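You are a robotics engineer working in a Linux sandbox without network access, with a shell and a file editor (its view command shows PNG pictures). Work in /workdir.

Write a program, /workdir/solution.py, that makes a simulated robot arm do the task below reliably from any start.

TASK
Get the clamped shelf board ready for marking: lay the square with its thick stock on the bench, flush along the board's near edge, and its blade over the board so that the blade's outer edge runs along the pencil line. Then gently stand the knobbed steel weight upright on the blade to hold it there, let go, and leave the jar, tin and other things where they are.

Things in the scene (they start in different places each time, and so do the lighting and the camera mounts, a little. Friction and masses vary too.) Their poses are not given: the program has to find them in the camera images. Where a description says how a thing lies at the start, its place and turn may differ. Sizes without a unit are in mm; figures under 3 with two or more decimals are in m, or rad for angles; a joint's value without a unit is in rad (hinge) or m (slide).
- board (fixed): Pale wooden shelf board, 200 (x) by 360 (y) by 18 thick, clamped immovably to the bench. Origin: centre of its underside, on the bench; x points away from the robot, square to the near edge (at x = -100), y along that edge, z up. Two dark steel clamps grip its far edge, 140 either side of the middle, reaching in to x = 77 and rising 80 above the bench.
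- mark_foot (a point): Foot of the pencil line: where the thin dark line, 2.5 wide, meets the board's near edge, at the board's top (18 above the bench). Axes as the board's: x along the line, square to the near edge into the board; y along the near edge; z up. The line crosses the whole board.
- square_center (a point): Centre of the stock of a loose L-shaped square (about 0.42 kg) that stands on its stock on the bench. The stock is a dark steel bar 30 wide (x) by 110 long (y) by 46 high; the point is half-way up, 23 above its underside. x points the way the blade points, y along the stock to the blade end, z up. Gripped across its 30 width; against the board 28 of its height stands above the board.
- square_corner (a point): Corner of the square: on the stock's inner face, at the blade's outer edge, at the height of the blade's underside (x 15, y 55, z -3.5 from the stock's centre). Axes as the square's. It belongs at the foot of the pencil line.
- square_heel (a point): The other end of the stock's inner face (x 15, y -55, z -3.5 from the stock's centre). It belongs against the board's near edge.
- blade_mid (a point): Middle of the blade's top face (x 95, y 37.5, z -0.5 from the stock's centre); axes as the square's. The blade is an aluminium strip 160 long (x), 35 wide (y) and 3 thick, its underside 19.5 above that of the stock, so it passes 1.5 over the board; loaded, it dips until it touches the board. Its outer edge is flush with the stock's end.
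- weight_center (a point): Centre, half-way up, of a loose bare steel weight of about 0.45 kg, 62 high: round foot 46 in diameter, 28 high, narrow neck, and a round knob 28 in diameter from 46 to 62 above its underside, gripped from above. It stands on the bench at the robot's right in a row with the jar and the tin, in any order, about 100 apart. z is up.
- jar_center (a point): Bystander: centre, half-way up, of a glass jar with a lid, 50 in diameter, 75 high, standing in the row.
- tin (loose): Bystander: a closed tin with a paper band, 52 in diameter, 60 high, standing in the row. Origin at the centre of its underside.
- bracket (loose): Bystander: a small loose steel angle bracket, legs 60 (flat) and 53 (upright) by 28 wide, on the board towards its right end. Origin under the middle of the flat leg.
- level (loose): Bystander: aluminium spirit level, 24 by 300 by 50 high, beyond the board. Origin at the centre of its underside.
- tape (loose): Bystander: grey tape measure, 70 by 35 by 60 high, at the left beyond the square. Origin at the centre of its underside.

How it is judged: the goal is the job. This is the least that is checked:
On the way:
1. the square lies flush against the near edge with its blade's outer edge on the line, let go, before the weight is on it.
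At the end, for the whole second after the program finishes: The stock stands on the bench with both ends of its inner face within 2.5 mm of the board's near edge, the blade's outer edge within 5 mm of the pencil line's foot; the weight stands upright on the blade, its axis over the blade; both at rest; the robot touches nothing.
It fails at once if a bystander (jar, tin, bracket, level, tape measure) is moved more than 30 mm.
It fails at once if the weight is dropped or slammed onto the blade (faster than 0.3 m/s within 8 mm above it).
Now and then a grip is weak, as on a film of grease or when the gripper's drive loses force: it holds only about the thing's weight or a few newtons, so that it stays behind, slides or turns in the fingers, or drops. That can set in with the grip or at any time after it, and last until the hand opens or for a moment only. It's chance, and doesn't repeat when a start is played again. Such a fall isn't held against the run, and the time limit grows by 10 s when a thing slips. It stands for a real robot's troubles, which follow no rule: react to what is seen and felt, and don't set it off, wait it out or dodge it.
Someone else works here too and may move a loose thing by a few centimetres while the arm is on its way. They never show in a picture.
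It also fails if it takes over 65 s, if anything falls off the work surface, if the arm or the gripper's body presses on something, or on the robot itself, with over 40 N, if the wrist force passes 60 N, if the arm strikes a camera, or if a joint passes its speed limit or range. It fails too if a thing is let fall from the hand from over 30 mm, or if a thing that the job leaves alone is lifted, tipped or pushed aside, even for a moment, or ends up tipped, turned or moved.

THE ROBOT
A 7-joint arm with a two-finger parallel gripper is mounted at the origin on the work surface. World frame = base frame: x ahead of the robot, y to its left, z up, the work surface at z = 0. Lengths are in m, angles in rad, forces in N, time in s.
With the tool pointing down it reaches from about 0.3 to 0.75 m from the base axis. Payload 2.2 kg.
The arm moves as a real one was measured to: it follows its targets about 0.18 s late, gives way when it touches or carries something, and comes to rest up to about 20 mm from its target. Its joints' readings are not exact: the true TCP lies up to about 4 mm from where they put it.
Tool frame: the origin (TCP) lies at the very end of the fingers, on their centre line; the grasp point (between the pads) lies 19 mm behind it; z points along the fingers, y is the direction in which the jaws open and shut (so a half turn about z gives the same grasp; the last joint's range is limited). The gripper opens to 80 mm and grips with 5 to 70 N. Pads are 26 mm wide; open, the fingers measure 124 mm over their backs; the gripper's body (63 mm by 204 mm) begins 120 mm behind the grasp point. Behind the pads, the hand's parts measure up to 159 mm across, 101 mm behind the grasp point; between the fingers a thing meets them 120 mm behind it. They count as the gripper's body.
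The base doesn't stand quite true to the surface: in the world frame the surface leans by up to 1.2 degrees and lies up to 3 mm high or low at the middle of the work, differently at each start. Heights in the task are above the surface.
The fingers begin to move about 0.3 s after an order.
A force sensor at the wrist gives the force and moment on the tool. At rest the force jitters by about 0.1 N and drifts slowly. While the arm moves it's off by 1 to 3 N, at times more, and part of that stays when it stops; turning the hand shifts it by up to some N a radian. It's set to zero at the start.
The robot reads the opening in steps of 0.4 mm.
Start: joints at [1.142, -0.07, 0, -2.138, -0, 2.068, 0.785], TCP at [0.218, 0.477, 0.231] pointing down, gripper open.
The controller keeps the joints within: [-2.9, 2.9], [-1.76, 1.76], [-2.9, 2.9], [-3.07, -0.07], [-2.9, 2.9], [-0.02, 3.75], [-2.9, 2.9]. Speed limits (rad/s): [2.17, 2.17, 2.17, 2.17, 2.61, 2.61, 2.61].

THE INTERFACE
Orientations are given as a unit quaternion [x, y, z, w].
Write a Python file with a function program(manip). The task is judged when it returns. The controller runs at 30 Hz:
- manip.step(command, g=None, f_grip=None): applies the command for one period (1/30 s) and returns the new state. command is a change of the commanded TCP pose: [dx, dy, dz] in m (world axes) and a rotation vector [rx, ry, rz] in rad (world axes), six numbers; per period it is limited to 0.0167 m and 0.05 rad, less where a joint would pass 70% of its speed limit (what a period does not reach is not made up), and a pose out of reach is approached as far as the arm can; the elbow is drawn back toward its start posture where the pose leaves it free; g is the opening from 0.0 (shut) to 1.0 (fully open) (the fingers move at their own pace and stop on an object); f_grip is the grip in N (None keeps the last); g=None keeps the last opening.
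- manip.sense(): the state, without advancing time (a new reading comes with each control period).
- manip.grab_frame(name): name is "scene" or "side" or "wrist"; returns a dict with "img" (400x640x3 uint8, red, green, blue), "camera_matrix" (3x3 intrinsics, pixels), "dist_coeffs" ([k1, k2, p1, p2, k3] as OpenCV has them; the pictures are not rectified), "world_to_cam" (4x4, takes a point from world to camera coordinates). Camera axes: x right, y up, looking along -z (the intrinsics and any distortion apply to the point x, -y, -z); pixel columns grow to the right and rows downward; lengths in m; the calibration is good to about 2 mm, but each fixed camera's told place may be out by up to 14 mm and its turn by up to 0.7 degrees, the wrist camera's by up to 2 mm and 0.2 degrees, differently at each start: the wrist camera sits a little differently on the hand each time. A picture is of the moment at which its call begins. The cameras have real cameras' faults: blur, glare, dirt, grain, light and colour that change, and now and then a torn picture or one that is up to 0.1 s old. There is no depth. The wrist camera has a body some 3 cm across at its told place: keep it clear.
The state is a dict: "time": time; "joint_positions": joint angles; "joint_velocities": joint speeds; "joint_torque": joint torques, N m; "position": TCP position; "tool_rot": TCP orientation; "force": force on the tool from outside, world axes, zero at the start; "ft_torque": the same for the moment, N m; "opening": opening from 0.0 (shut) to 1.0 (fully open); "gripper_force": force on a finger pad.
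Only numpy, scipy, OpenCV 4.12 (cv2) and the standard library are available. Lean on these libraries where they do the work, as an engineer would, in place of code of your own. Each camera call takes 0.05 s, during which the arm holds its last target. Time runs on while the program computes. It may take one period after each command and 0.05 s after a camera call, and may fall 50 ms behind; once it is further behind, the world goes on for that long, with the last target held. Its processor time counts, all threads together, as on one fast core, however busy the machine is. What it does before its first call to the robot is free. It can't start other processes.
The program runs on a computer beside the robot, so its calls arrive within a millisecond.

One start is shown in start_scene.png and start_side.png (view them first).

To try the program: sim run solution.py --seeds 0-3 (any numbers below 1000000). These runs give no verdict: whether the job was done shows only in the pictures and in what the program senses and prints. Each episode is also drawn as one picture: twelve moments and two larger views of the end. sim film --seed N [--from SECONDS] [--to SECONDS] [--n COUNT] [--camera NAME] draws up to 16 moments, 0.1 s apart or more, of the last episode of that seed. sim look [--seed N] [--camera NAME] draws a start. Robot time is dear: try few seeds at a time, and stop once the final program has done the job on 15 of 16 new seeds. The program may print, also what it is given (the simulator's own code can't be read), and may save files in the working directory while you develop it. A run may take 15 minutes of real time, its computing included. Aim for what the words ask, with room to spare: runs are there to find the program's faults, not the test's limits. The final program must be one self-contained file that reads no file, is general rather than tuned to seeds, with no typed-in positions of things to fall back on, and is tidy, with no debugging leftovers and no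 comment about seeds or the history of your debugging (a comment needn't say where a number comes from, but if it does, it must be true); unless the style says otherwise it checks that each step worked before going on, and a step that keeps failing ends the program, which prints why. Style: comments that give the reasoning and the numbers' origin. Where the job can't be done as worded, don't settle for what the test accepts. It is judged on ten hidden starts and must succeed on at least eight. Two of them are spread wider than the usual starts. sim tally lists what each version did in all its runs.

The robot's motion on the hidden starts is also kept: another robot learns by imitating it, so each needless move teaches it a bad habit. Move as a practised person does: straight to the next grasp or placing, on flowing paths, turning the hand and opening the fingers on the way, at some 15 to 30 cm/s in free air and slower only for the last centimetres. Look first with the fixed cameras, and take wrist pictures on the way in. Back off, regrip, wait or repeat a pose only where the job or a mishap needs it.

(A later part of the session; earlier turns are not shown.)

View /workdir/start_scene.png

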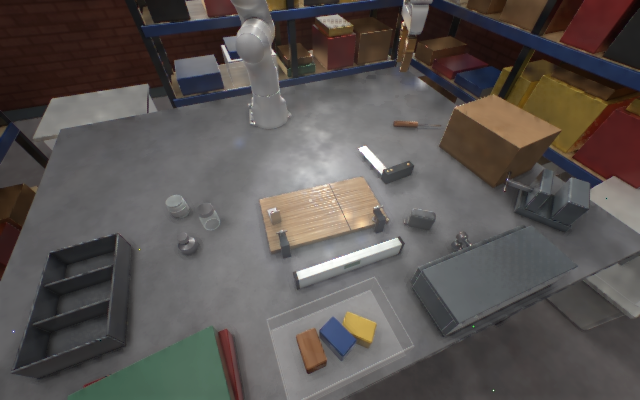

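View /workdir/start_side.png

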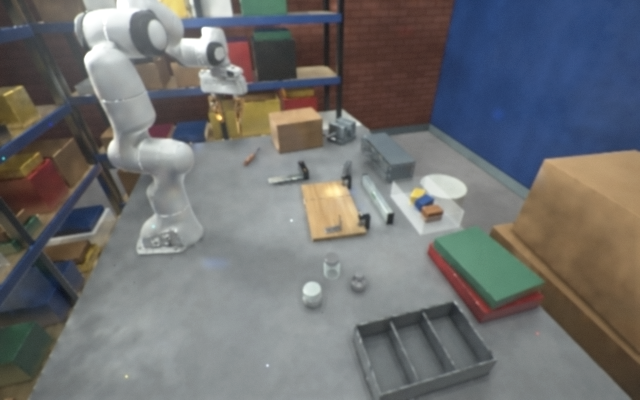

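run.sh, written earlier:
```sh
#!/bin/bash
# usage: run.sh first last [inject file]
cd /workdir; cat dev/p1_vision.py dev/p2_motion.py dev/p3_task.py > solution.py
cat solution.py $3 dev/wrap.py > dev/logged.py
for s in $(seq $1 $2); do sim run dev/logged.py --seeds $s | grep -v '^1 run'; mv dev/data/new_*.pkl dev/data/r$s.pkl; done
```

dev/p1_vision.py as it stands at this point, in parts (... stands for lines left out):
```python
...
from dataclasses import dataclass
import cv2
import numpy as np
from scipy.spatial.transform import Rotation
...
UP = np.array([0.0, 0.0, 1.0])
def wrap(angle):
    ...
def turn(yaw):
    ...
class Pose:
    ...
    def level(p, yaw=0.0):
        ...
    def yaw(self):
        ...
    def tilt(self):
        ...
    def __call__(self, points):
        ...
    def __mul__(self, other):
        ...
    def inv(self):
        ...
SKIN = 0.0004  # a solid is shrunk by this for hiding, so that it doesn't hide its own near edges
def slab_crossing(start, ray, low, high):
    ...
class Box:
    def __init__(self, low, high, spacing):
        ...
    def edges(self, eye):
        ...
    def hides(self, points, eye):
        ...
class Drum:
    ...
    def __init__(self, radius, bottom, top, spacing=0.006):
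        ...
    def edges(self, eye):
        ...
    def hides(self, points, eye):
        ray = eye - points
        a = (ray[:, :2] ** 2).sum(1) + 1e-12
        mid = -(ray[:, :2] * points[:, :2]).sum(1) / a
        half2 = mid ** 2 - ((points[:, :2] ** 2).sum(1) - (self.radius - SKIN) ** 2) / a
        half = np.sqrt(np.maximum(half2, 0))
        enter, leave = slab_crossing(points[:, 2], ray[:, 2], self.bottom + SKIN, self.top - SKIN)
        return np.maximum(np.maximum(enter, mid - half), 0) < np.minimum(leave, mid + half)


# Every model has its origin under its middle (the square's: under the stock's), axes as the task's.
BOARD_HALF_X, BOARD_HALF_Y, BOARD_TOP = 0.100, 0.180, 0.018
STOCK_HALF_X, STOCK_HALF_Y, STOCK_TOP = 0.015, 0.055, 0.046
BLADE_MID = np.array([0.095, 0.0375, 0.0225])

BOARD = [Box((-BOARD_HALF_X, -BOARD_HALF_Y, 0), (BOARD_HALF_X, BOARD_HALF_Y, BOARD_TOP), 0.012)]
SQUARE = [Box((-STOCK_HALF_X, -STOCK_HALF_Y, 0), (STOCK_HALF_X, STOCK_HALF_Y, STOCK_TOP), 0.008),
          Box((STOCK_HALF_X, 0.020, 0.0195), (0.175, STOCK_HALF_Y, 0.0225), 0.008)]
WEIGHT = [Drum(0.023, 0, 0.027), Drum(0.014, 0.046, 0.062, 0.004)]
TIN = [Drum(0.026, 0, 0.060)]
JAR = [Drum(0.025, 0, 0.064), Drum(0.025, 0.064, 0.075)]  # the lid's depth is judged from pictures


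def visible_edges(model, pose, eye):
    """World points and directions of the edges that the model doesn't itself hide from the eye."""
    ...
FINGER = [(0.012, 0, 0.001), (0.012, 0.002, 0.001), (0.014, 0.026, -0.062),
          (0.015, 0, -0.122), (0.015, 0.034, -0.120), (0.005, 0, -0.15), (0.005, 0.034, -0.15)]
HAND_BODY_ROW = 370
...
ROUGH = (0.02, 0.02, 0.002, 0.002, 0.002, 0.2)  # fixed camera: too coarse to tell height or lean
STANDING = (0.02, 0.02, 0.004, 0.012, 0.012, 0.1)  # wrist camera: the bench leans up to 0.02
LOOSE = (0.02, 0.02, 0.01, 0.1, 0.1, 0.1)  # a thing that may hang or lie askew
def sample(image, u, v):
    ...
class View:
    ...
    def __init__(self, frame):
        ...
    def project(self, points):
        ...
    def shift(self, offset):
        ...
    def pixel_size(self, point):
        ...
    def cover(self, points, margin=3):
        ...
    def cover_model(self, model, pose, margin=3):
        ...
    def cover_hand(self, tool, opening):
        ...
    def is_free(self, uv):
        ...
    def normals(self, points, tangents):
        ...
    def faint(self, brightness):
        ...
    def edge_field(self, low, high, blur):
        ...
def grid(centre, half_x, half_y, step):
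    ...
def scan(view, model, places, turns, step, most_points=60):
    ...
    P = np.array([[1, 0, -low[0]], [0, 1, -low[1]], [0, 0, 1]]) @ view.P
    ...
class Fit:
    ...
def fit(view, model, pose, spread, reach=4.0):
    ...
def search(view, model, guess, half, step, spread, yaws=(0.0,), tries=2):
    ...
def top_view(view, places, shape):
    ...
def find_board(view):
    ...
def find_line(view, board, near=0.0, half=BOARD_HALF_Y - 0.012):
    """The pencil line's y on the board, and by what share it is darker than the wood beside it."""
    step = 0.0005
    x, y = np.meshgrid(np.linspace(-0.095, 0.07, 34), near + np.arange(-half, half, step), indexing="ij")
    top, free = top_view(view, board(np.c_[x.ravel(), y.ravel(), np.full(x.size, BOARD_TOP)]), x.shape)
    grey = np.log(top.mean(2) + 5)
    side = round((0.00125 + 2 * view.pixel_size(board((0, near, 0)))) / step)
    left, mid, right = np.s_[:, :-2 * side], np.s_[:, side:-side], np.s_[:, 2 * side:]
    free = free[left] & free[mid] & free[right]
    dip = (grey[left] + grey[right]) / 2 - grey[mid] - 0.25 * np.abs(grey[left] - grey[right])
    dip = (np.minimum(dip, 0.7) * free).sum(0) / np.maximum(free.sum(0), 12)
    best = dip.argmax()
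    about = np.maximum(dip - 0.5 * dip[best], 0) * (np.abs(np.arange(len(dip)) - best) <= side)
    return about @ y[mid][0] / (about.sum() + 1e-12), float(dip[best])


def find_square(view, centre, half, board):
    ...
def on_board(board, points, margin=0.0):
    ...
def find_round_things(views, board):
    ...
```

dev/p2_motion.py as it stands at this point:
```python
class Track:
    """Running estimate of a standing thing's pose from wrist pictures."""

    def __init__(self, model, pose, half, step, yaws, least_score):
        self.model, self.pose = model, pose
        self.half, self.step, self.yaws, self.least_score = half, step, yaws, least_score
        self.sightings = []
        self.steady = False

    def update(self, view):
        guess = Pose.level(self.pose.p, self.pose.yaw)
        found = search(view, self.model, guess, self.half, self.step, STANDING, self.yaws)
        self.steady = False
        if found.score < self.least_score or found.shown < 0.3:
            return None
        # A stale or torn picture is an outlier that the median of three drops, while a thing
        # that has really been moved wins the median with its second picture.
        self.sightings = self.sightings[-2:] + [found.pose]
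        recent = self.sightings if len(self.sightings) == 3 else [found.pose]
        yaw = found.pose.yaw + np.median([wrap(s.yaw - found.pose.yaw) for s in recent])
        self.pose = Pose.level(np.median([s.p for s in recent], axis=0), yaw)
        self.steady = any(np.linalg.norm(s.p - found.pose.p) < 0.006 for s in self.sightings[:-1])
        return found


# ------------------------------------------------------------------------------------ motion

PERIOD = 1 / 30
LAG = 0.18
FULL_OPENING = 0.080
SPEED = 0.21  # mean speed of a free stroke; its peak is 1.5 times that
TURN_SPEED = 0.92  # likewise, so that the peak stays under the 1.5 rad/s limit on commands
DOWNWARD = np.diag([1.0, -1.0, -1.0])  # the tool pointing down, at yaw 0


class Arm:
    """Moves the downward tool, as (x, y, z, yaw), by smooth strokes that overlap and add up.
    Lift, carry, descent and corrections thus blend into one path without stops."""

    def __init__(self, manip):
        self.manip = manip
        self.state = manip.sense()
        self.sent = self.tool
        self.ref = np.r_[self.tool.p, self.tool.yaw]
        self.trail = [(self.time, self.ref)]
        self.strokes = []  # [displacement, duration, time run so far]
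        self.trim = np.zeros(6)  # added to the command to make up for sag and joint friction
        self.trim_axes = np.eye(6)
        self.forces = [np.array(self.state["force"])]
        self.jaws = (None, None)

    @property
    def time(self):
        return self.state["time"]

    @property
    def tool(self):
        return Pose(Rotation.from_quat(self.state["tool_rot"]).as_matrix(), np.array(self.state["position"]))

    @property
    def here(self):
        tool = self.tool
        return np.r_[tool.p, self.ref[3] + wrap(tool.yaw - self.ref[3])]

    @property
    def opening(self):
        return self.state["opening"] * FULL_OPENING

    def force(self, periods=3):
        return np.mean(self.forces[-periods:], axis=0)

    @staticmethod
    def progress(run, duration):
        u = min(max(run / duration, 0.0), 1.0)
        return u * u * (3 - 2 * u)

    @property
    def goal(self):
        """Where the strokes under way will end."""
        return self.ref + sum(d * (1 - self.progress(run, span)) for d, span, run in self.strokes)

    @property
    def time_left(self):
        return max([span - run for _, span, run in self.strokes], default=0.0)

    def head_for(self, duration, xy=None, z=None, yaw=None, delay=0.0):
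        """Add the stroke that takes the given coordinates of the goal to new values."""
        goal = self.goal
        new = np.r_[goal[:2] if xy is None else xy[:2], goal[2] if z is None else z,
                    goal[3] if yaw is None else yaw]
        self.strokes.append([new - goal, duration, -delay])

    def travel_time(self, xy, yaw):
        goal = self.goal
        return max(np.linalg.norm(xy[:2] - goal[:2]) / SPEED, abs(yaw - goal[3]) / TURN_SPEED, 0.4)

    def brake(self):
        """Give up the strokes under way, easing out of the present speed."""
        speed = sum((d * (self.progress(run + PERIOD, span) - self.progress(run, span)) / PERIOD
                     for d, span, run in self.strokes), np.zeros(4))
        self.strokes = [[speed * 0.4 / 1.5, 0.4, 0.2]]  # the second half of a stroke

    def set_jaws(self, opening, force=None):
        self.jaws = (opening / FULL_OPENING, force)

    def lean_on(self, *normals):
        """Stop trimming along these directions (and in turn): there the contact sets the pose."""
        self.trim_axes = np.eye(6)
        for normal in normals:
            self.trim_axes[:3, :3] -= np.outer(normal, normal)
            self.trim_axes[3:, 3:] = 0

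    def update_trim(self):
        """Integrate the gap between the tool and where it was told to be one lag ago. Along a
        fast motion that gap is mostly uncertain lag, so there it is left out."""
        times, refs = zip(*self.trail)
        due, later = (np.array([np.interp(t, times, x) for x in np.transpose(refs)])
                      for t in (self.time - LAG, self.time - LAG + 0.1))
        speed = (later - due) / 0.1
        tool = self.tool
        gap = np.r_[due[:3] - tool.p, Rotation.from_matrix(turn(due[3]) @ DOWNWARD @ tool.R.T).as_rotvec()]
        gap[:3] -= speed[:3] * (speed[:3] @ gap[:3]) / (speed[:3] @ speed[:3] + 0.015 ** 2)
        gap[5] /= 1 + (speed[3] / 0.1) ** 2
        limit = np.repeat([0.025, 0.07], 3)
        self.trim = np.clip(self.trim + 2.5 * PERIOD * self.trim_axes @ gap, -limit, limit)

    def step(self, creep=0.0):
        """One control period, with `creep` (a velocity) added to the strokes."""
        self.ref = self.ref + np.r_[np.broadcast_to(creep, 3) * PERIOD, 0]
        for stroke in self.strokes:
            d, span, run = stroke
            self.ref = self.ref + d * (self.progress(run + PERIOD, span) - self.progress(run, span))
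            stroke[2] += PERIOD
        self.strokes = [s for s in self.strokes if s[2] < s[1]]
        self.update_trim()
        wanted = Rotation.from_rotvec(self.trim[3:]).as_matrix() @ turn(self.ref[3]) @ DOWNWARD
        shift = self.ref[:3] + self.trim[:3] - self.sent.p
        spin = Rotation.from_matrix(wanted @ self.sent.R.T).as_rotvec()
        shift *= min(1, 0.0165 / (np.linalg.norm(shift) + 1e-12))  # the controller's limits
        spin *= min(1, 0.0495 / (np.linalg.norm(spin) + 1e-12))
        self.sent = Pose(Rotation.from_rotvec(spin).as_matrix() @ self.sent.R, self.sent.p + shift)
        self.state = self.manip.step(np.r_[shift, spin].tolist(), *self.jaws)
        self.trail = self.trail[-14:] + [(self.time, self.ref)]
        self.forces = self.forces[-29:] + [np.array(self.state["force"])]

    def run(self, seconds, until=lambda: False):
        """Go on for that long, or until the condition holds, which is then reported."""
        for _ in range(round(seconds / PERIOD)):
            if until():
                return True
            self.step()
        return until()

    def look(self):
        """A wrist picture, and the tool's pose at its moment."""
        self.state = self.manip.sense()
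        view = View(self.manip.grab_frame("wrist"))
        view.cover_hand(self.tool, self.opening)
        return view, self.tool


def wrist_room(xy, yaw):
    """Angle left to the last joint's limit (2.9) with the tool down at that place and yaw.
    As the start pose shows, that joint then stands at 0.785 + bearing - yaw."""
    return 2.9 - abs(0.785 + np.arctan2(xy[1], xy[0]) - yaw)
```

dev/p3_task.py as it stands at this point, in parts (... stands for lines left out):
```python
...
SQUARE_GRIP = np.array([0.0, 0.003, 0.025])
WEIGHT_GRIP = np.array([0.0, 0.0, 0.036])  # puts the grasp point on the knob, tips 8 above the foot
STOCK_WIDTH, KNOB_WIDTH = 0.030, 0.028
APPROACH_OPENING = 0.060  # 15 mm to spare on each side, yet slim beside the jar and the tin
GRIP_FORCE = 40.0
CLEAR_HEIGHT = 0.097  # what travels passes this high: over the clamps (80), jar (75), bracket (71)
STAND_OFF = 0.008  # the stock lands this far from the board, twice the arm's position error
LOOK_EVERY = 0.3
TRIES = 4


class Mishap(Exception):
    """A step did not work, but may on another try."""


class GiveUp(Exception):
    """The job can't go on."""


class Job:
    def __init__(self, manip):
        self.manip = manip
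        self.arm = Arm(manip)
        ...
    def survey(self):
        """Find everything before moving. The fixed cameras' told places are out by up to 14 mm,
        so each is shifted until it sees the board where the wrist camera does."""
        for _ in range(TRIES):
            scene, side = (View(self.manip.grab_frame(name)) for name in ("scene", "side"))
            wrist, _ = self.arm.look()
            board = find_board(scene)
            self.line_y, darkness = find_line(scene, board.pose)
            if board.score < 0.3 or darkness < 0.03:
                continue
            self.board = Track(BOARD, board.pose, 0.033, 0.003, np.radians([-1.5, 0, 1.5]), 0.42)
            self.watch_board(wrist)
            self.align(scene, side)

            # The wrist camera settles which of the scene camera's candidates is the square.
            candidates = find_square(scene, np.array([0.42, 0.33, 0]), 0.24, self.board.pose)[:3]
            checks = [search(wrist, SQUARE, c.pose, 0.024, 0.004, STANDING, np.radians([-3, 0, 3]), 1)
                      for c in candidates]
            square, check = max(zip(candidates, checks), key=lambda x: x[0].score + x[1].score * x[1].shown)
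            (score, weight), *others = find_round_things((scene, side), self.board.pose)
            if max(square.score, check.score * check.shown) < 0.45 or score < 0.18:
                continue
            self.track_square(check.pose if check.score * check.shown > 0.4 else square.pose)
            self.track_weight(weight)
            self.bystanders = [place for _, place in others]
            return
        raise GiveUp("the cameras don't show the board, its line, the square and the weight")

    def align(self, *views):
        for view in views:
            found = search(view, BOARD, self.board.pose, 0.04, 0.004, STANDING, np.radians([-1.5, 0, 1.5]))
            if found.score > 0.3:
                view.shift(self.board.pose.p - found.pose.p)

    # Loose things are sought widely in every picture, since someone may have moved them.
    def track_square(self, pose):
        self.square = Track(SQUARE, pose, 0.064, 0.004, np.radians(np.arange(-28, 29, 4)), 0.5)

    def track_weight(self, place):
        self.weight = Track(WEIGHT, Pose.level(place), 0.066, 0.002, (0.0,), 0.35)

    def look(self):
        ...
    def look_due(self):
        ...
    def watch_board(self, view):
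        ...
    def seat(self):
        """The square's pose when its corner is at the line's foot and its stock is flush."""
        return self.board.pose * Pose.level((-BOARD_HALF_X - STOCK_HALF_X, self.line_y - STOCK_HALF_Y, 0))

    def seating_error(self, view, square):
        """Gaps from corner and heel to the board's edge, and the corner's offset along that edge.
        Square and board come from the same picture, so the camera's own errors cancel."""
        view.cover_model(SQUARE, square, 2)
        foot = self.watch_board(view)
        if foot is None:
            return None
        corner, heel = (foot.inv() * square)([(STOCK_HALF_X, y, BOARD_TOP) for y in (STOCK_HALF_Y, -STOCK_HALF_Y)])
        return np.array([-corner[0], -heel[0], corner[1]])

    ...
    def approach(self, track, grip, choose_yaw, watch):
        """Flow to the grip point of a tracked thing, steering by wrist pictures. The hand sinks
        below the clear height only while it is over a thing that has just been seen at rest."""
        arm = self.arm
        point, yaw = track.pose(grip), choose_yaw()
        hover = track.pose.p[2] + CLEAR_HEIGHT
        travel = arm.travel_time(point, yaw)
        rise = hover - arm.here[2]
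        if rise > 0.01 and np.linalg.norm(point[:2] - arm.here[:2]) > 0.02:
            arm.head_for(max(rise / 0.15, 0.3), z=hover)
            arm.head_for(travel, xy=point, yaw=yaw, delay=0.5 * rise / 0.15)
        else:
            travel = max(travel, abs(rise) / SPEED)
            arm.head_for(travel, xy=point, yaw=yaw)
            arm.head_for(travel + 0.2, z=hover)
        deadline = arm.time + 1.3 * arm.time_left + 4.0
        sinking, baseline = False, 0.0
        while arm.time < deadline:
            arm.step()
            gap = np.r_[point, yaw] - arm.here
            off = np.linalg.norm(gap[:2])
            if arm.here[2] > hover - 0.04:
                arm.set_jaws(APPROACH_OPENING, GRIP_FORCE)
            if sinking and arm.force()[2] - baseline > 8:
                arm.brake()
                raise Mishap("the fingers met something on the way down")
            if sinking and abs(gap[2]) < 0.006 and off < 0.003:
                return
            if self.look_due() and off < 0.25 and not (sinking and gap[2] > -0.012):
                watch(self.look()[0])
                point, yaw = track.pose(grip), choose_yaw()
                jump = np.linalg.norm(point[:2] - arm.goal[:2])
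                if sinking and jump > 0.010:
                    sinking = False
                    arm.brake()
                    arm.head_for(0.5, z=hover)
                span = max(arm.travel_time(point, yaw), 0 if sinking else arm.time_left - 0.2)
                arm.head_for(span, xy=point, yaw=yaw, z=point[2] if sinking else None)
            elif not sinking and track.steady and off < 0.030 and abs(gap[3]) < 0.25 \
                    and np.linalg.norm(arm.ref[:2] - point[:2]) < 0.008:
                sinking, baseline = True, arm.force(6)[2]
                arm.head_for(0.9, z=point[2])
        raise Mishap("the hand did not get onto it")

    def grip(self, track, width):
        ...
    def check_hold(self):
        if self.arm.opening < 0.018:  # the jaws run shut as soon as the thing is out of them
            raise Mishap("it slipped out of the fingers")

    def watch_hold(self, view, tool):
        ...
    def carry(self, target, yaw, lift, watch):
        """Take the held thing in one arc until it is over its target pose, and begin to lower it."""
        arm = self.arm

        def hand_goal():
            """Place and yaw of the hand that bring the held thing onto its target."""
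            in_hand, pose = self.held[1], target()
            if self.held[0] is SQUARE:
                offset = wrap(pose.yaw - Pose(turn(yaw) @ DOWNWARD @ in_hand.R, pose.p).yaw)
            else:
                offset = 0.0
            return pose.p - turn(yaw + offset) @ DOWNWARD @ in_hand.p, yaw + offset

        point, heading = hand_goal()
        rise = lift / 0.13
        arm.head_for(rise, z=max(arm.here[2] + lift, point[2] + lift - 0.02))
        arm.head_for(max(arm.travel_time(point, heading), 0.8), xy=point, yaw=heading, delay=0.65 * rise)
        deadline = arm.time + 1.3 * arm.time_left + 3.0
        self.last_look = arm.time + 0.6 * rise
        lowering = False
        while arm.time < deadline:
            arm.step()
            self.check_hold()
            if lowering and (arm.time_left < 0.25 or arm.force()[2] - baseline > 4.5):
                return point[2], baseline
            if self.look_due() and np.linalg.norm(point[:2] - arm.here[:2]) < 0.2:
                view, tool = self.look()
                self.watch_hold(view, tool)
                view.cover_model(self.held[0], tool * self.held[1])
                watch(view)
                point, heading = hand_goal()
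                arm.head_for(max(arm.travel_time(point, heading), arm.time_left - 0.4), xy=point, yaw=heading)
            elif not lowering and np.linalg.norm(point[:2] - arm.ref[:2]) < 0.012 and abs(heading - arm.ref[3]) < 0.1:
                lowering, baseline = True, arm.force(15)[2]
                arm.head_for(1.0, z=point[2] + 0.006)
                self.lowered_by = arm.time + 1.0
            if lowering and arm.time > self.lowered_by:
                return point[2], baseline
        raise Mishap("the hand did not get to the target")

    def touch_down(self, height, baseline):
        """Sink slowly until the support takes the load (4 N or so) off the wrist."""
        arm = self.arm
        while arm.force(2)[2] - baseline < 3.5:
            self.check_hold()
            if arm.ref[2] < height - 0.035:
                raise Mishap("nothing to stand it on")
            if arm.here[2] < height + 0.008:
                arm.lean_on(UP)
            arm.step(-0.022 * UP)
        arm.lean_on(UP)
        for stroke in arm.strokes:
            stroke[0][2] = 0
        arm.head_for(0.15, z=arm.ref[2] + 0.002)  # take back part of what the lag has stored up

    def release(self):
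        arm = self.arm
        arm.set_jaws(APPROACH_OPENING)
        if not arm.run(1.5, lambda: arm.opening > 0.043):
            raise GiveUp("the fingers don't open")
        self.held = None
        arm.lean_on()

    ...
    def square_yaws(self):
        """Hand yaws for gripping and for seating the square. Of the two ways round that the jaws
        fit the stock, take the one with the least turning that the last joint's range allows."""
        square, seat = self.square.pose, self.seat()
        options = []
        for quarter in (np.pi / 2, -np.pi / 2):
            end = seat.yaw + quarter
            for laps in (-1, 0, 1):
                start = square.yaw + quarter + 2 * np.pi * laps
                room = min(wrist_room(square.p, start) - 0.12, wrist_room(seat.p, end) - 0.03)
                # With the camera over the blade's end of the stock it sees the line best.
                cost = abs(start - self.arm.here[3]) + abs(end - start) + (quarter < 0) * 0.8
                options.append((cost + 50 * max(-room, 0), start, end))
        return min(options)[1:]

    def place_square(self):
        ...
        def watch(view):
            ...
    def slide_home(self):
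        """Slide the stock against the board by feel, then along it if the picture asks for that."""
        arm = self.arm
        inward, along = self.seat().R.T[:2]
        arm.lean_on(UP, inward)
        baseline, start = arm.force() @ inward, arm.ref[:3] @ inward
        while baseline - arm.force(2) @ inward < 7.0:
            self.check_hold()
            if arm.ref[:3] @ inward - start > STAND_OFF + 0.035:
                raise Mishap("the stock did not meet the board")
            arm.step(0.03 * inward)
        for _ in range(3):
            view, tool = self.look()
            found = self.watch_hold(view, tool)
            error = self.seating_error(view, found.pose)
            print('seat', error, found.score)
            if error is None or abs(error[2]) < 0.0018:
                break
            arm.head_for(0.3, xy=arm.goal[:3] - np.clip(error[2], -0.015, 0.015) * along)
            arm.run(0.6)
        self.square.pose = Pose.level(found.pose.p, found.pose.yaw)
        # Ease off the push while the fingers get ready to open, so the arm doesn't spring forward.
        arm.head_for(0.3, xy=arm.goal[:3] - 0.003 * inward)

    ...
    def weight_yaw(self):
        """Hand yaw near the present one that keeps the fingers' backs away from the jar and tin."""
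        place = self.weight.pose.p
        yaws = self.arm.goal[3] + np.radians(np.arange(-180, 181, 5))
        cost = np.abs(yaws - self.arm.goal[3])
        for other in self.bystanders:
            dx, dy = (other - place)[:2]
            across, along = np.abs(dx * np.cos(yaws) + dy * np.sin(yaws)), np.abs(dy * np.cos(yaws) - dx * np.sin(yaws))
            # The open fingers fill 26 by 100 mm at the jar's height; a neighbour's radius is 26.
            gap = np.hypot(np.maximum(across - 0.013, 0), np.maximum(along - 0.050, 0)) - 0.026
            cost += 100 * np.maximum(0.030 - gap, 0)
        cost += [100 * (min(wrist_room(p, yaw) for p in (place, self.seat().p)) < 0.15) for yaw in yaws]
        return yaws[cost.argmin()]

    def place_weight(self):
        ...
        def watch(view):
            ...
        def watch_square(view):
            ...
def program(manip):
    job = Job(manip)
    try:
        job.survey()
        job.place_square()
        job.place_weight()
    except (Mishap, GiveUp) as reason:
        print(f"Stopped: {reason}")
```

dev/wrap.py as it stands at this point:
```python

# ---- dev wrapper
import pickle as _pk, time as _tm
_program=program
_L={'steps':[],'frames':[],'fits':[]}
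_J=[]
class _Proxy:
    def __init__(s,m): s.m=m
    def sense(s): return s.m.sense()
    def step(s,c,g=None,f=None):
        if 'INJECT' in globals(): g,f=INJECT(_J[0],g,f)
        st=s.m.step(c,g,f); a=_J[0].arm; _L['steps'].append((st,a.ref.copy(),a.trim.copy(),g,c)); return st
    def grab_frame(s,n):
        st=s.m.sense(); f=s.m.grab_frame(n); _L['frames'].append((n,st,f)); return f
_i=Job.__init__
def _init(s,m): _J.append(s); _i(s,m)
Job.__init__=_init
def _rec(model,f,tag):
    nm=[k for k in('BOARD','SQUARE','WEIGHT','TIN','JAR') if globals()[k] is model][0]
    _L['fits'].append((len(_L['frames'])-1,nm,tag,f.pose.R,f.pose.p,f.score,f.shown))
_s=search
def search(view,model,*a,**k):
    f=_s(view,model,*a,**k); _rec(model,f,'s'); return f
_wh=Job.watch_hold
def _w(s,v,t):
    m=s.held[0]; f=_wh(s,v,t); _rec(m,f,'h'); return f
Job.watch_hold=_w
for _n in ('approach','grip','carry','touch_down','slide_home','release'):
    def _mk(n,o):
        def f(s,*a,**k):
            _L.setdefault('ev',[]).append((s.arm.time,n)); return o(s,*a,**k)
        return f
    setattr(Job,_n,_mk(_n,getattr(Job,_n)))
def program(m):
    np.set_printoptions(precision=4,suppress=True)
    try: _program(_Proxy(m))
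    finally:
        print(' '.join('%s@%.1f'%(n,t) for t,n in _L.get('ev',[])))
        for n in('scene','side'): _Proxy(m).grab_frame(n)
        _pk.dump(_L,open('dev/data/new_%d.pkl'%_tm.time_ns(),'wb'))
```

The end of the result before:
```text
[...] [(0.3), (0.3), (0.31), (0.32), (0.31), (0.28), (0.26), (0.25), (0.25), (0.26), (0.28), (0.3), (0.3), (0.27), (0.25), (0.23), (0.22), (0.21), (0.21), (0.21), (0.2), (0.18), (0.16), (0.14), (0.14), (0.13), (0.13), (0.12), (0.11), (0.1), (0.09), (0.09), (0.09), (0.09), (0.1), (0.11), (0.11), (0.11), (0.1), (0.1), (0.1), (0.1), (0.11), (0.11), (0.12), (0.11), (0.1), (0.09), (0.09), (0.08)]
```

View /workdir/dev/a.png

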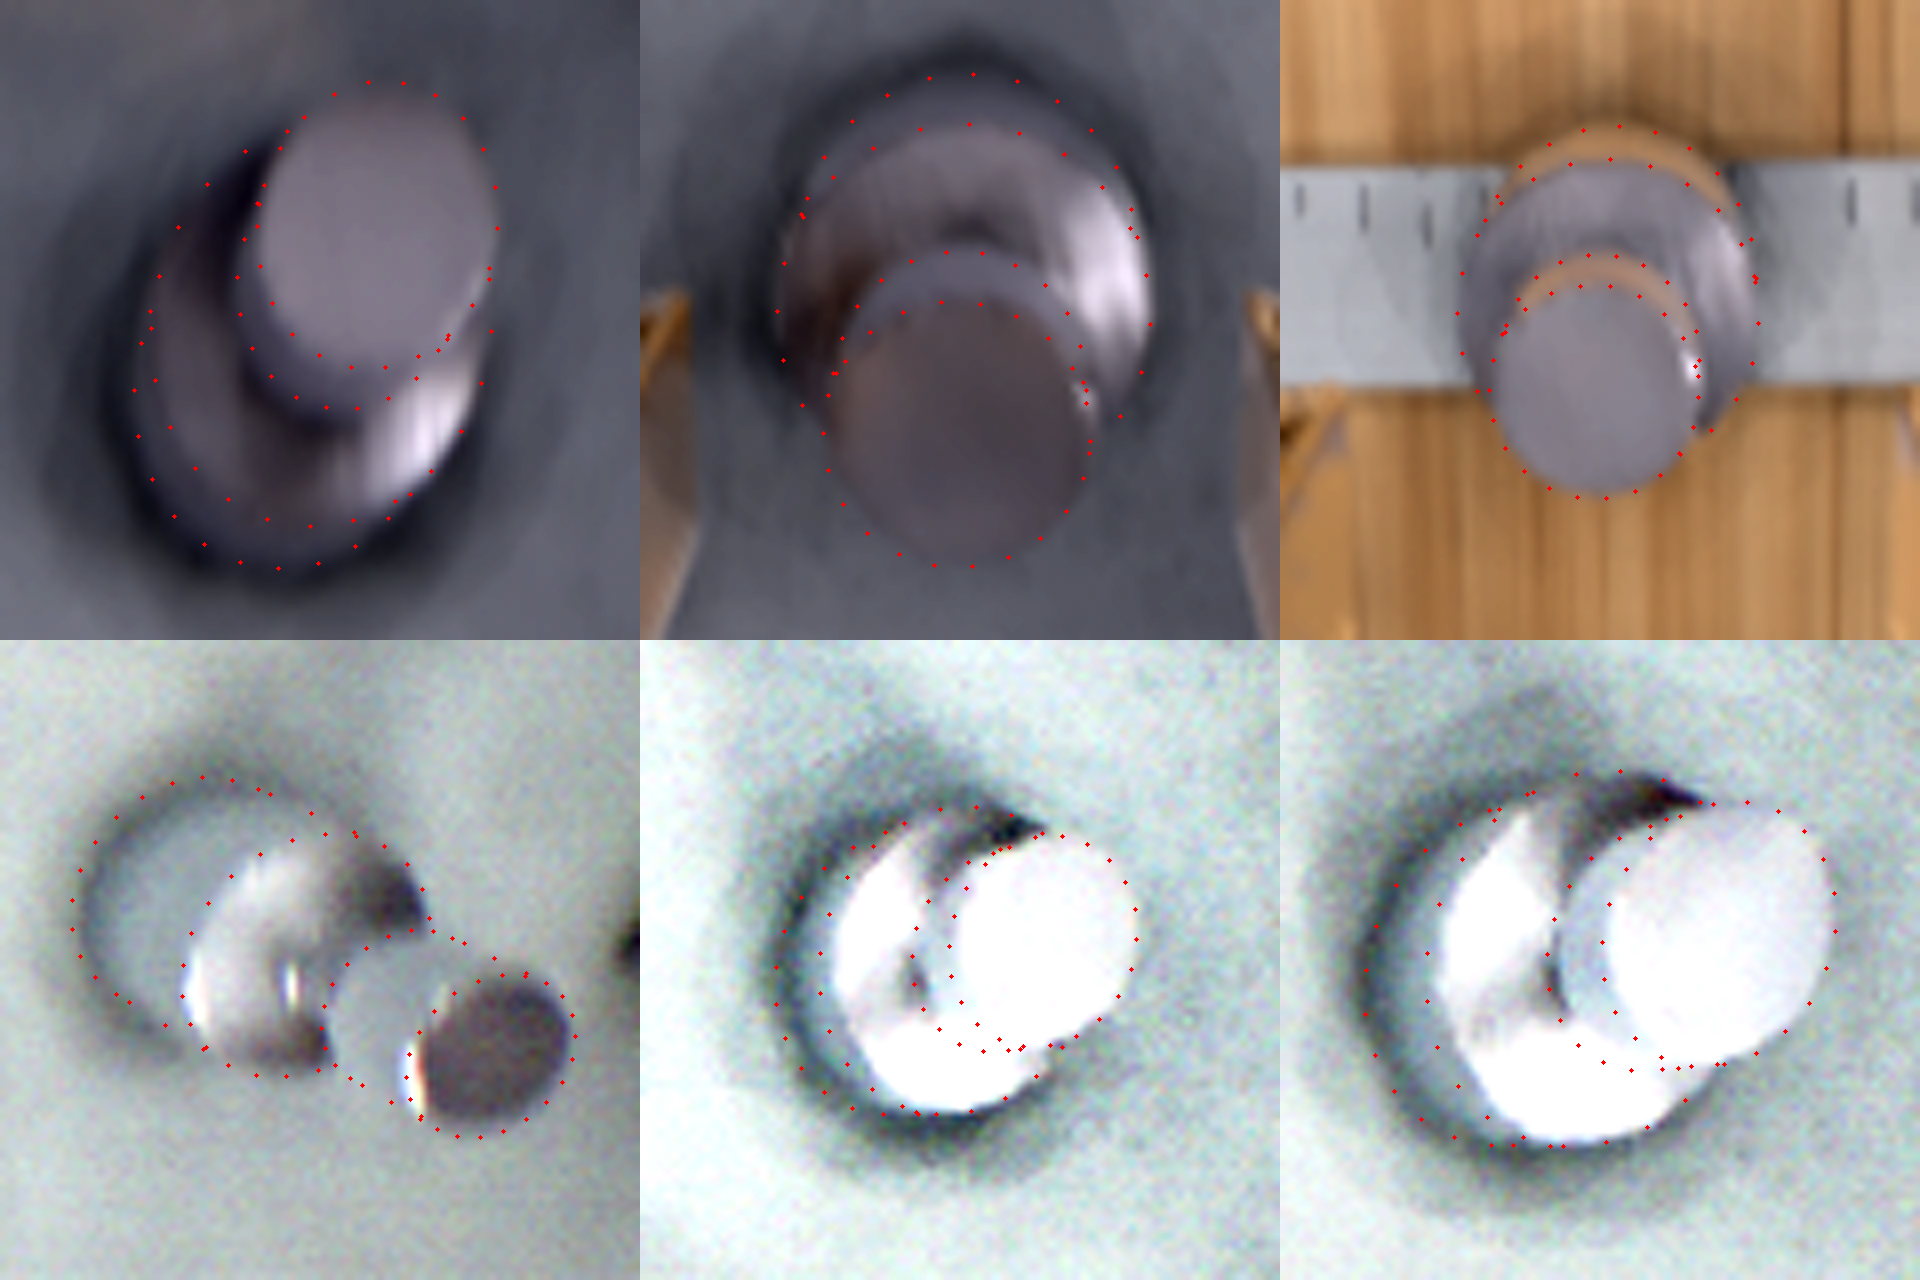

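```bash
cd /workdir/dev; python3 - <<'E'
s=open('p1_vision.py').read()
s=s.replace("np.linspace(-0.095, 0.07, 34)","np.linspace(-0.097, 0.097, 66)").replace("np.maximum(free.sum(0), 12)","np.maximum(free.sum(0), 10)")
s=s.replace("Drum(0.023, 0, 0.027)","Drum(0.023, 0, 0.028)")
open('p1_vision.py','w').write(s)
s=open('p2_motion.py').read()
s=s[s.index('# ------------------------------------------------------------------------------------ motion'):]
s='''class Track:
    """Running estimate of a standing thing's pose from its sightings."""

    def __init__(self, model, pose):
        self.model, self.pose = model, pose
        self.sightings = []
        self.steady = False  # the last picture showed it, and where an earlier one did

    def add(self, pose):
        """A stale or torn picture is an outlier that the median of three drops, while a thing
        that has really been moved wins the median with its second picture."""
        self.steady = False
        if pose is None:
            return
        self.sightings = self.sightings[-2:] + [pose]
        recent = self.sightings if len(self.sightings) == 3 else [pose]
        yaw = pose.yaw + np.median([wrap(s.yaw - pose.yaw) for s in recent])
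        self.pose = Pose.level(np.median([s.p for s in recent], axis=0), yaw)
        self.steady = any(np.linalg.norm(s.p - pose.p) < 0.006 for s in self.sightings[:-1])


'''+s
s=s.replace('''        limit = np.repeat([0.025, 0.07], 3)
        self.trim = np.clip(self.trim + 2.5 * PERIOD * self.trim_axes @ gap, -limit, limit)
''','''        # Proportional and integral action, in steps, so that stopping it leaves no jump.
        change = 0.5 * (gap - self.last_gap) + 3.0 * PERIOD * gap
        self.last_gap = gap
        limit = np.repeat([0.03, 0.07], 3)
        self.trim = np.clip(self.trim + self.trim_axes @ change, -limit, limit)
''').replace("        self.trim_axes = np.eye(6)\n        self.forces","        self.trim_axes = np.eye(6)\n        self.last_gap = np.zeros(6)\n        self.forces")
s=s.replace('''    def set_jaws(''','''    def stop_sinking(self):
        for displacement, _, _ in self.strokes:
            displacement[2] = 0

    def set_jaws(''')
open('p2_motion.py','w').write(s)
E
cat > p3_task.py <<'E'
# -------------------------------------------------------------------------------------- task

# Fingertips 27 mm above the stock's underside clear the 18 mm board and leave 19 mm on the pads.
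# 3 mm toward the blade is about the square's balance point, and the pads still miss the blade.
SQUARE_GRIP = np.array([0.0, 0.003, 0.027])
WEIGHT_GRIP = np.array([0.0, 0.0, 0.040])  # pads over the whole knob, tips above the foot's cone
STOCK_WIDTH, KNOB_WIDTH = 0.030, 0.028
APPROACH_OPENING = 0.060  # 15 mm to spare on each side, yet slim beside the jar and the tin
GRIP_FORCE = 40.0
CLEAR_HEIGHT = 0.097  # what travels passes this high: over the clamps (80), jar (75), bracket (71)
STAND_OFF = 0.008  # the stock lands this far from the board, twice the arm's position error
SAG = 0.010  # the arm was measured to give this much under either load
LOOK_EVERY = 0.3
TRIES = 4


class Mishap(Exception):
    """A step did not work, but may on another try."""


class GiveUp(Exception):
    """The job can't go on."""


class Job:
    def __init__(self, manip):
        self.manip = manip
        self.arm = Arm(manip)
        self.board = self.square = self.weight = None  # Tracks, from the survey on
        self.board_fits = []
        self.line_y = 0.0
        self.bystanders = []  # places of the tin and the jar
        self.weight_home = None
        self.held, self.in_hand = None, None  # the Track in the fingers, its pose in the tool frame
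        self.last_look = -np.inf

    # ---- looking

    def survey(self):
        """Find everything before moving."""
        for _ in range(TRIES):
            scene, side = (View(self.manip.grab_frame(name)) for name in ("scene", "side"))
            wrist = self.look()
            board = find_board(scene)
            self.line_y, darkness = find_line(scene, board.pose)
            if board.score < 0.3 or darkness < 0.03:
                continue
            self.board = Track(BOARD, board.pose)
            self.watch_board(wrist)
            self.align(scene, side)

            # The wrist camera settles which of the scene camera's candidates is the square.
            candidates = find_square(scene, np.array([0.42, 0.33, 0]), 0.24, self.board.pose)[:3]
            checks = [search(wrist, SQUARE, c.pose, 0.024, 0.004, STANDING, np.radians([-3, 0, 3]), 1)
                      for c in candidates]
            square, check = max(zip(candidates, checks), key=lambda x: x[0].score + x[1].score * x[1].shown)
            (score, self.weight_home), *others = find_round_things((scene, side), self.board.pose)
            if max(square.score, check.score * check.shown) < 0.45 or score < 0.18:
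                continue
            self.square = Track(SQUARE, check.pose if check.score * check.shown > 0.4 else square.pose)
            self.weight = Track(WEIGHT, Pose.level(self.weight_home))
            self.bystanders = [place for _, place in others]
            return
        raise GiveUp("the cameras don't show the board, its line, the square and the weight")

    def align(self, *views):
        """The fixed cameras' told places are out by up to 14 mm, so each is shifted until it
        sees the board where the wrist camera does."""
        for view in views:
            found = search(view, BOARD, self.board.pose, 0.04, 0.004, STANDING, np.radians([-1.5, 0, 1.5]))
            if found.score > 0.3:
                view.shift(self.board.pose.p - found.pose.p)

    def look(self):
        """A wrist picture, with the hand and whatever it holds masked."""
        self.last_look = self.arm.time
        view = self.arm.look()
        if self.held:
            tool = self.arm.tool
            found = fit(view, self.held.model, tool * self.in_hand, HELD, 6.0)
            if found.score > 0.4:  # follow it, should it slide or turn in the fingers
                self.in_hand = tool.inv() * found.pose
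            view.cover_model(self.held.model, tool * self.in_hand, 2)
        return view

    def look_due(self):
        return self.arm.time - self.last_look > LOOK_EVERY

    def watch_board(self, view):
        """Update the board from a wrist picture, and return its pose as this picture has it."""
        half = 0.012 if self.board.steady else 0.033
        found = search(view, BOARD, self.board.pose, half, 0.003, STANDING, np.radians([-1.5, 0, 1.5]))
        pose = None
        if found.score > 0.42 and found.shown > 0.25:
            # Close up the board's ends are out of view, so its place lengthwise is set by the line.
            expected = found.pose.inv()(self.board.pose((0, self.line_y, 0)))[1]
            line_y, darkness = find_line(view, found.pose, expected, half + 0.012)
            if darkness > 0.07:
                pose = found.pose * Pose.level((0, line_y - self.line_y, 0))
                self.board_fits.append(pose)
        self.board.add(pose)
        return pose

    def watch_square(self, view):
        """Loose things are sought widely in every picture, since someone may have moved them."""
        found = search(view, SQUARE, self.square.pose, 0.064, 0.004, STANDING, np.radians(np.arange(-28, 29, 4)))
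        pose = found.pose if found.score > 0.5 and found.shown > 0.4 else None
        self.square.add(pose)
        return pose

    def watch_weight(self, view):
        for place in self.bystanders:
            view.cover_model(TIN, Pose.level(place), 1)
        # The weight is too small to tell its own distance well, so that comes from its support.
        guess = Pose.level(self.on_support(self.weight.pose.p))
        found = search(view, WEIGHT, guess, 0.066, 0.002, ON_SUPPORT)
        pose = found.pose if found.score > 0.3 and found.shown > 0.5 else None
        self.weight.add(pose)
        return pose

    def on_bench(self, place):
        """The point of the leaning bench under a place, by the planes of the board's fits."""
        heights = [b.p[2] - b.R[:2, 2] @ (place - b.p)[:2] / b.R[2, 2] for b in self.board_fits]
        return np.r_[place[:2], np.median(heights) if heights else 0.0]

    def on_support(self, place):
        height = BOARD_TOP if on_board(self.board.pose, place) else 0.0
        x, y, _ = self.square.pose.inv()(place) - BLADE_MID
        if height and abs(x) < 0.08 and abs(y) < 0.0175:
            height = BLADE_MID[2] - 0.001  # loaded, the blade dips
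        return self.on_bench(place) + height * UP

    def seat(self, board=None):
        """The square's pose when its corner is at the line's foot and its stock is flush."""
        return (board or self.board.pose) * Pose.level((-BOARD_HALF_X - STOCK_HALF_X, self.line_y - STOCK_HALF_Y, 0))

    def seating_error(self, view, square):
        """Gaps from corner and heel to the board's edge, and the corner's offset along that edge.
        Square and board come from the same picture, so the camera's own errors cancel."""
        board = self.watch_board(view)
        if board is None:
            return None
        ends = np.array([(STOCK_HALF_X, y, BOARD_TOP) for y in (STOCK_HALF_Y, -STOCK_HALF_Y)])
        corner, heel = (self.seat(board).inv() * square)(ends) - ends
        return np.array([-corner[0], -heel[0], corner[1]])

    def is_seated(self, view):
        """Whether a picture shows the let-go square in its place; None if it can't tell."""
        square = self.watch_square(view)
        if square is None:
            return None
        view.cover_model(SQUARE, square, 2)
        error = self.seating_error(view, square)
        if error is None:
            return None
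        return bool(error[:2].max() < 0.0024 and abs(error[2]) < 0.004)

    # ---- picking up

    def approach(self, track, grip, choose_yaw, watch):
        """Flow to the grip point of a tracked thing, steering by wrist pictures. The hand sinks
        below the clear height only while it is over a thing that has just been seen at rest."""
        arm = self.arm
        point, yaw = track.pose(grip), choose_yaw()
        hover = self.on_bench(point)[2] + CLEAR_HEIGHT
        sinking = track.steady and np.linalg.norm(point[:2] - arm.here[:2]) < 0.008 and abs(yaw - arm.here[3]) < 0.15
        travel, rise = arm.travel_time(point, yaw), hover - arm.goal[2]
        if sinking:  # a regrip on the spot
            arm.head_for(0.7, xy=point, yaw=yaw, z=point[2])
        elif arm.here[2] < hover - 0.01:
            arm.head_for(max(rise / 0.15, 0.3), z=hover)
            arm.head_for(travel, xy=point, yaw=yaw, delay=0.55 * (hover - arm.here[2]) / 0.15)
        else:
            travel = max(travel, abs(rise) / SPEED)
            arm.head_for(travel, xy=point, yaw=yaw)
            arm.head_for(travel + 0.2, z=hover)
        arm.set_jaws(APPROACH_OPENING, GRIP_FORCE)
        deadline, baseline = arm.time + 1.3 * arm.time_left + 3.5, arm.force(6)[2]
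        while arm.time < deadline:
            arm.step()
            gap = np.r_[point, yaw] - arm.here
            off = np.linalg.norm(gap[:2])
            if sinking and arm.force()[2] - baseline > 7:
                raise Mishap("the fingers met something on the way down")
            if sinking and abs(gap[2]) < 0.006 and off < 0.004:
                return
            if self.look_due() and off < 0.25 and not (sinking and gap[2] > -0.012):
                watch(self.look())
                point, yaw = track.pose(grip), choose_yaw()
                latest = track.sightings[-1](grip) if track.sightings else point
                if sinking and np.linalg.norm(latest[:2] - arm.goal[:2]) > 0.012:
                    sinking = False  # it has been moved
                    arm.stop_sinking()
                    arm.head_for(0.5, z=max(arm.goal[2], track.pose.p[2] + 0.08))
                    deadline += 2.0
                span = max(arm.travel_time(point, yaw), 0 if sinking else arm.time_left - 0.2)
                arm.head_for(span, xy=point, yaw=yaw, z=point[2] if sinking else None)
            elif not sinking and track.steady and off < 0.030 and abs(gap[3]) < 0.25 \
                    and np.linalg.norm(arm.ref[:2] - point[:2]) < 0.008:
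                sinking, baseline = True, arm.force(6)[2]
                arm.head_for(0.9, z=point[2])
        raise Mishap("the hand did not get onto it")

    def grip(self, track, width):
        arm = self.arm
        arm.set_jaws(0.0, GRIP_FORCE)
        arm.run(1.3, lambda: arm.state["gripper_force"] > 0.7 * GRIP_FORCE)
        force = arm.state["gripper_force"]
        # The soft pads read up to 4 mm under the thing's width.
        if force < 0.5 * GRIP_FORCE or not width - 0.008 < arm.opening < width + 0.004:
            raise Mishap(f"no firm grip ({arm.opening * 1000:.0f} mm, {force:.0f} N)")
        self.held, self.in_hand = track, arm.tool.inv() * track.pose
        self.in_hand.p[1] = 0.0  # the jaws have centred it

    # ---- carrying and setting down

    def check_hold(self):
        if self.arm.opening < 0.018:  # the jaws run shut as soon as the thing is out of them
            self.held.pose = self.arm.tool * self.in_hand
            self.held = None
            raise Mishap("it slipped out of the fingers")

    def carry(self, target, yaw, lift, watch):
        """Take the held thing in one arc to its target pose, and stand it there by feel."""
        arm = self.arm

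        def hand_goal():
            """Place and yaw of the hand that bring the held thing onto its target."""
            pose, heading = target(), yaw
            if self.held is self.square:
                heading += wrap(pose.yaw - Pose(turn(yaw) @ DOWNWARD @ self.in_hand.R, pose.p).yaw)
            return pose.p - turn(heading) @ DOWNWARD @ self.in_hand.p, heading

        point, heading = hand_goal()
        floor = self.on_bench(point)[2] + self.in_hand.p[2]
        top = max(floor + lift, arm.here[2] + 0.01)
        rise = max((top - arm.here[2]) / 0.12, 0.4)
        arm.head_for(rise, z=top)
        arm.head_for(arm.travel_time(point, heading), xy=point, yaw=heading, delay=0.7 * rise)
        arm.take_load(SAG)
        deadline = arm.time + 1.3 * arm.time_left + 3.0
        self.last_look = arm.time + 0.6 * rise
        while np.linalg.norm(point[:2] - arm.ref[:2]) > 0.012 or abs(heading - arm.ref[3]) > 0.1 \
                or arm.time_left > 0.6 or arm.time < self.last_look:
            if arm.time > deadline:
                raise Mishap("the hand did not get to the target")
            arm.step()
            self.check_hold()
            if self.look_due() and np.linalg.norm(point[:2] - arm.here[:2]) < 0.2:
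                watch(self.look())
                point, heading = hand_goal()
                arm.head_for(max(arm.travel_time(point, heading), arm.time_left - 0.1), xy=point, yaw=heading)

        # Down briskly to 8 mm short, blending into 3 cm/s until the support takes the load (4 N).
        carried = arm.force(12)[2]
        span = max((arm.goal[2] - point[2]) / 0.075, 0.5)
        arm.head_for(span, z=point[2] + 0.008 + 0.03 * span)
        while arm.force(2)[2] - carried < 3.6:
            self.check_hold()
            above = arm.here[2] - point[2]
            if above < -0.02 or arm.ref[2] < point[2] - 0.04:
                raise Mishap("nothing to stand it on")
            if above < 0.008:
                arm.lean_on(UP)
            arm.step(-0.03 * UP)
            if self.look_due() and above > 0.025:
                watch(self.look())
                point, heading = hand_goal()
                arm.head_for(0.4, xy=point, yaw=heading)
        arm.lean_on(UP)
        arm.stop_sinking()
        arm.head_for(0.15, z=arm.ref[2] + 0.002)  # take back part of what the lag has stored up

    def release(self):
        arm = self.arm
        arm.set_jaws(APPROACH_OPENING, GRIP_FORCE)
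        if self.held:
            pose = arm.tool * self.in_hand
            self.held.pose, self.held.sightings = Pose.level(pose.p, pose.yaw), []
            self.held = None
        if not arm.run(2.0, lambda: arm.opening > 0.043):
            raise GiveUp("the fingers don't open")
        arm.let_go()

    # ---- the square

    def square_yaws(self):
        """Hand yaws for gripping and for seating the square. Of the two ways round that the jaws
        fit the stock, take the one with the least turning that the last joint's range allows."""
        square, seat = self.square.pose, self.seat()
        options = []
        for quarter in (np.pi / 2, -np.pi / 2):
            end = seat.yaw + quarter
            for laps in (-1, 0, 1):
                start = square.yaw + quarter + 2 * np.pi * laps
                room = min(wrist_room(square.p, start) - 0.12, wrist_room(seat.p, end) - 0.03)
                # With the camera over the blade's end of the stock it sees the line best.
                cost = abs(start - self.arm.here[3]) + abs(end - start) + (quarter < 0) * 0.8
                options.append((cost + 50 * max(-room, 0), start, end))
        return min(options)[1:]

    def place_square(self):
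        start, end = self.square_yaws()
        quarter = start - self.square.pose.yaw
        self.approach(self.square, SQUARE_GRIP, lambda: start + wrap(self.square.pose.yaw + quarter - start),
                      self.watch_square)
        self.grip(self.square, STOCK_WIDTH)
        # The blade, 19.5 mm up, is what swings over the clamps and the tape measure.
        away = self.seat().inv() * self.square.pose
        lift = 0.012 if np.linalg.norm(away.p) < 0.03 and abs(away.yaw) < 0.2 else CLEAR_HEIGHT - 0.0195
        self.carry(lambda: self.seat() * Pose.level((-STAND_OFF, 0, 0)), end, lift, self.watch_board)
        self.slide_home()
        self.release()
        self.confirm(self.is_seated, "the square is not flush and on the line")

    def slide_home(self):
        """Slide the stock against the board by feel, and along it if the picture asks for that."""
        arm = self.arm
        inward, along = self.seat().R.T[:2]
        for _ in range(3):
            arm.lean_on(UP, inward)
            baseline, start = arm.force() @ inward, arm.ref[:3] @ inward
            while baseline - arm.force(2) @ inward < 5.5:
                self.check_hold()
                if arm.ref[:3] @ inward - start > STAND_OFF + 0.035:
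                    raise Mishap("the stock did not meet the board")
                arm.step(0.03 * inward)
            view = self.look()
            error = self.seating_error(view, arm.tool * self.in_hand)
            if error is None or (error[:2].max() < 0.002 and abs(error[2]) < 0.0025):
                break
            # Friction would hold it, so the push is taken off for the correction.
            arm.lean_on()
            arm.trim_axes[2, 2] = 0
            arm.head_for(0.4, xy=arm.here[:3] - np.clip(error[2], -0.02, 0.02) * along - 0.003 * inward,
                         yaw=arm.here[3] - (error[0] - error[1]) / (2 * STOCK_HALF_Y))
            arm.run(0.8)
        # Ease off the push while the fingers get ready to open, so the arm doesn't spring forward.
        arm.head_for(0.3, xy=arm.goal[:3] - 0.005 * inward)

    def confirm(self, check, complaint):
        """Draw the hand up and check the result on the way. One bad picture is not believed."""
        arm = self.arm
        arm.head_for(0.55, z=max(self.on_bench(arm.here[:3])[2] + CLEAR_HEIGHT, arm.here[2] + 0.06))
        doubts = 0
        for _ in range(6):
            arm.run(0.2)
            verdict = check(self.look())
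            if verdict:
                return
            doubts += verdict is False
            if doubts == 3:
                break
        raise Mishap(complaint)

    # ---- the weight

    def weight_yaw(self):
        """Hand yaw near the present one that keeps the fingers' backs away from the jar and tin."""
        place = self.weight.pose.p
        yaws = self.arm.goal[3] + np.radians(np.arange(-180, 181, 5))
        cost = np.abs(yaws - self.arm.goal[3])
        for other in self.bystanders:
            dx, dy = (other - place)[:2]
            across, along = np.abs(dx * np.cos(yaws) + dy * np.sin(yaws)), np.abs(dy * np.cos(yaws) - dx * np.sin(yaws))
            # The open fingers fill 26 by 100 mm at the jar's height; a neighbour's radius is 26.
            gap = np.hypot(np.maximum(across - 0.013, 0), np.maximum(along - 0.050, 0)) - 0.026
            cost += 100 * np.maximum(0.030 - gap, 0)
        cost += [100 * (min(wrist_room(p, yaw) for p in (place, self.seat().p)) < 0.15) for yaw in yaws]
        return yaws[cost.argmin()]

    def place_weight(self):
        self.approach(self.weight, WEIGHT_GRIP, self.weight_yaw, self.watch_weight)
        self.grip(self.weight, KNOB_WIDTH)
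        self.carry(lambda: Pose.level(self.on_support(self.square.pose(BLADE_MID))), self.arm.goal[3],
                   CLEAR_HEIGHT, self.is_seated)
        self.release()
        self.confirm(self.is_done, "the weight is not standing on the seated square's blade")

    def is_done(self, view):
        weight = self.watch_weight(view)
        if weight is None:
            return None
        view.cover_model(WEIGHT, weight)
        seated = self.is_seated(view)
        x, y, _ = self.square.pose.inv()(weight.p) - BLADE_MID
        return seated and bool(abs(x) < 0.05 and abs(y) < 0.012)


def program(manip):
    job = Job(manip)
    try:
        job.survey()
        job.place_square()
        job.place_weight()
        job.arm.run(job.arm.time_left)
        print("Done")
    except (Mishap, GiveUp) as reason:
        print(f"Stopped: {reason}")
        job.arm.brake(); job.arm.set_jaws(.06); job.arm.run(1.2); job.look()
E
python3 - <<'E'
s=open('p1_vision.py').read()
s=s.replace('LOOSE = (','ON_SUPPORT = (0.02, 0.02, 0.002, 0.005, 0.005, 0.01)\nHELD = (0.004, 0.004, 0.004, 0.03, 0.03, 0.03)\nLOOSE = (')
open('p1_vision.py','w').write(s)
s=open('p2_motion.py').read()
s=s.replace('''        """A wrist picture, and the tool's pose at its moment."""''','''        """A wrist picture; until the next step the state is that of its moment."""''').replace("return view, self.tool","return view")
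s=s.replace('''    def update_trim(''','''    def take_load(self, sag):
        """Aim higher by what the arm is about to give under a load."""
        self.trim[2] += sag

    def let_go(self):
        """Back to free motion. What was pressed into a contact is no longer a gap to close."""
        pressed = (np.eye(3) - self.trim_axes[:3, :3]) @ (self.ref[:3] - self.tool.p)
        self.ref = self.ref - np.r_[pressed, 0]
        self.trail = [(t, ref - np.r_[pressed, 0]) for t, ref in self.trail]
        self.trim[:3] += pressed
        self.last_gap[:3] -= pressed
        self.lean_on()

    def update_trim(''')
open('p2_motion.py','w').write(s)
s=open('wrap.py').read()
a=s.index('_wh=Job');b=s.index('for _n in')
s=s[:a]+'''_f=fit
def fit(view,model,pose,spread,*a):
    f=_f(view,model,pose,spread,*a)
    if spread is HELD: _rec(model,f,'h')
    return f
_se=Job.seating_error
def _w(s,v,q):
    e=_se(s,v,q); _L.setdefault('ev',[]).append((s.arm.time,'None' if e is None else '[%.1f %.1f %.1f]'%tuple(e*1e3))); return e
Job.seating_error=_w
'''+s[b:].replace("'touch_down',","")
open('wrap.py','w').write(s)
E
./run.sh 0 2; ./run.sh 4 5
```

```text
seed 0: ran (21.07 s, 0.43 s of it while the program computed)
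  peaks (forces smoothed over 0.04 s; joint_speed as a share of its limit): {'wrist_N': 13.25, 'joint_speed': 0.3}
  printed:
    Stopped: the hand did not get onto it
    approach@0.1 grip@3.7 carry@4.4 slide_home@8.3 [-12.8 -12.4 2.5]@9.0 [-12.4 -12.2 1.9]@10.6 release@10.6 [-10.0 -10.1 1.5]@11.3 approach@11.3
seed 0 drawn, picture: /workdir/pics/film_27_0.png
seed 1: ran (20.92 s, 0.4 s of it while the program computed)
  peaks (forces smoothed over 0.04 s; joint_speed as a share of its limit): {'wrist_N': 9.71, 'joint_speed': 0.68}
  printed:
    Done
    approach@0.1 grip@4.1 carry@4.8 slide_home@10.0 [0.1 -0.4 -0.8]@10.6 release@10.6 [-0.5 -0.9 -0.8]@11.4 approach@11.4 grip@14.0 carry@14.7 [-0.2 0.4 -1.3]@16.0 [-0.3 0.1 -0.7]@16.3 [-0.2 -0.6 -1.6]@16.6 [-0.5 -1.5 -2.5]@16.9 [-0.6 -1.2 -1.9]@17.2 [-0.5 -1.1 -1.9]@17.6 release@18.3 [-0.2 -1.4 -2.2]@19.1
seed 1 drawn, picture: /workdir/pics/film_28_1.png
seed 2: ran (21.72 s, 0.41 s of it while the program computed)
  peaks (forces smoothed over 0.04 s; joint_speed as a share of its limit): {'wrist_N': 10.43, 'joint_speed': 0.52}; upsets: ['square was moved 19 mm at 1.4 s']
  printed:
    Done
    approach@0.1 grip@3.3 carry@4.0 slide_home@8.0 [-0.3 -0.2 -1.6]@8.7 release@8.7 [-0.3 -0.3 -1.9]@9.4 approach@9.4 grip@13.4 carry@14.1 None@16.5 [0.0 0.1 -2.8]@16.9 [-0.1 -0.1 -2.3]@17.2 [0.1 -0.4 -2.5]@17.5 [0.0 0.1 -1.9]@17.8 [0.1 -0.1 -1.8]@18.1 release@19.1 [0.3 -0.2 -2.0]@19.9
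seed 2 drawn, picture: /workdir/pics/film_29_2.png
seed 4: ran (20.24 s, 0.42 s of it while the program computed)
  peaks (forces smoothed over 0.04 s; joint_speed as a share of its limit): {'wrist_N': 7.98, 'joint_speed': 0.6}
  printed:
    Done
    approach@0.1 grip@3.4 carry@4.1 slide_home@8.3 [0.5 0.4 -1.1]@9.2 release@9.2 [-0.8 -1.0 -0.9]@9.9 approach@9.9 grip@13.2 carry@13.9 [-0.4 0.4 -0.5]@15.2 [-0.4 0.0 -1.0]@15.5 [-0.0 -0.3 -1.7]@15.8 [-0.1 -0.6 -2.0]@16.1 [-0.0 -0.3 -1.8]@16.4 [0.1 -0.2 -1.5]@16.7 release@17.7 [0.5 -0.3 -1.7]@18.4
seed 4 drawn, picture: /workdir/pics/film_30_4.png
seed 5: ran (21.15 s, 0.45 s of it while the program computed)
  peaks (forces smoothed over 0.04 s; joint_speed as a share of its limit): {'wrist_N': 10.73, 'joint_speed': 0.49}
  printed:
    Done
    approach@0.1 grip@3.1 carry@3.8 slide_home@9.8 [-0.5 -0.3 0.9]@10.7 release@10.7 [-0.7 -0.5 0.7]@11.4 approach@11.4 grip@14.2 carry@14.9 [0.6 1.6 0.0]@16.5 [0.4 0.5 0.2]@16.8 [0.5 0.6 0.4]@17.1 [0.5 0.7 0.2]@17.4 [0.5 0.8 0.4]@17.8 release@18.6 [0.3 0.5 0.1]@19.3
seed 5 drawn, picture: /workdir/pics/film_31_5.png
```

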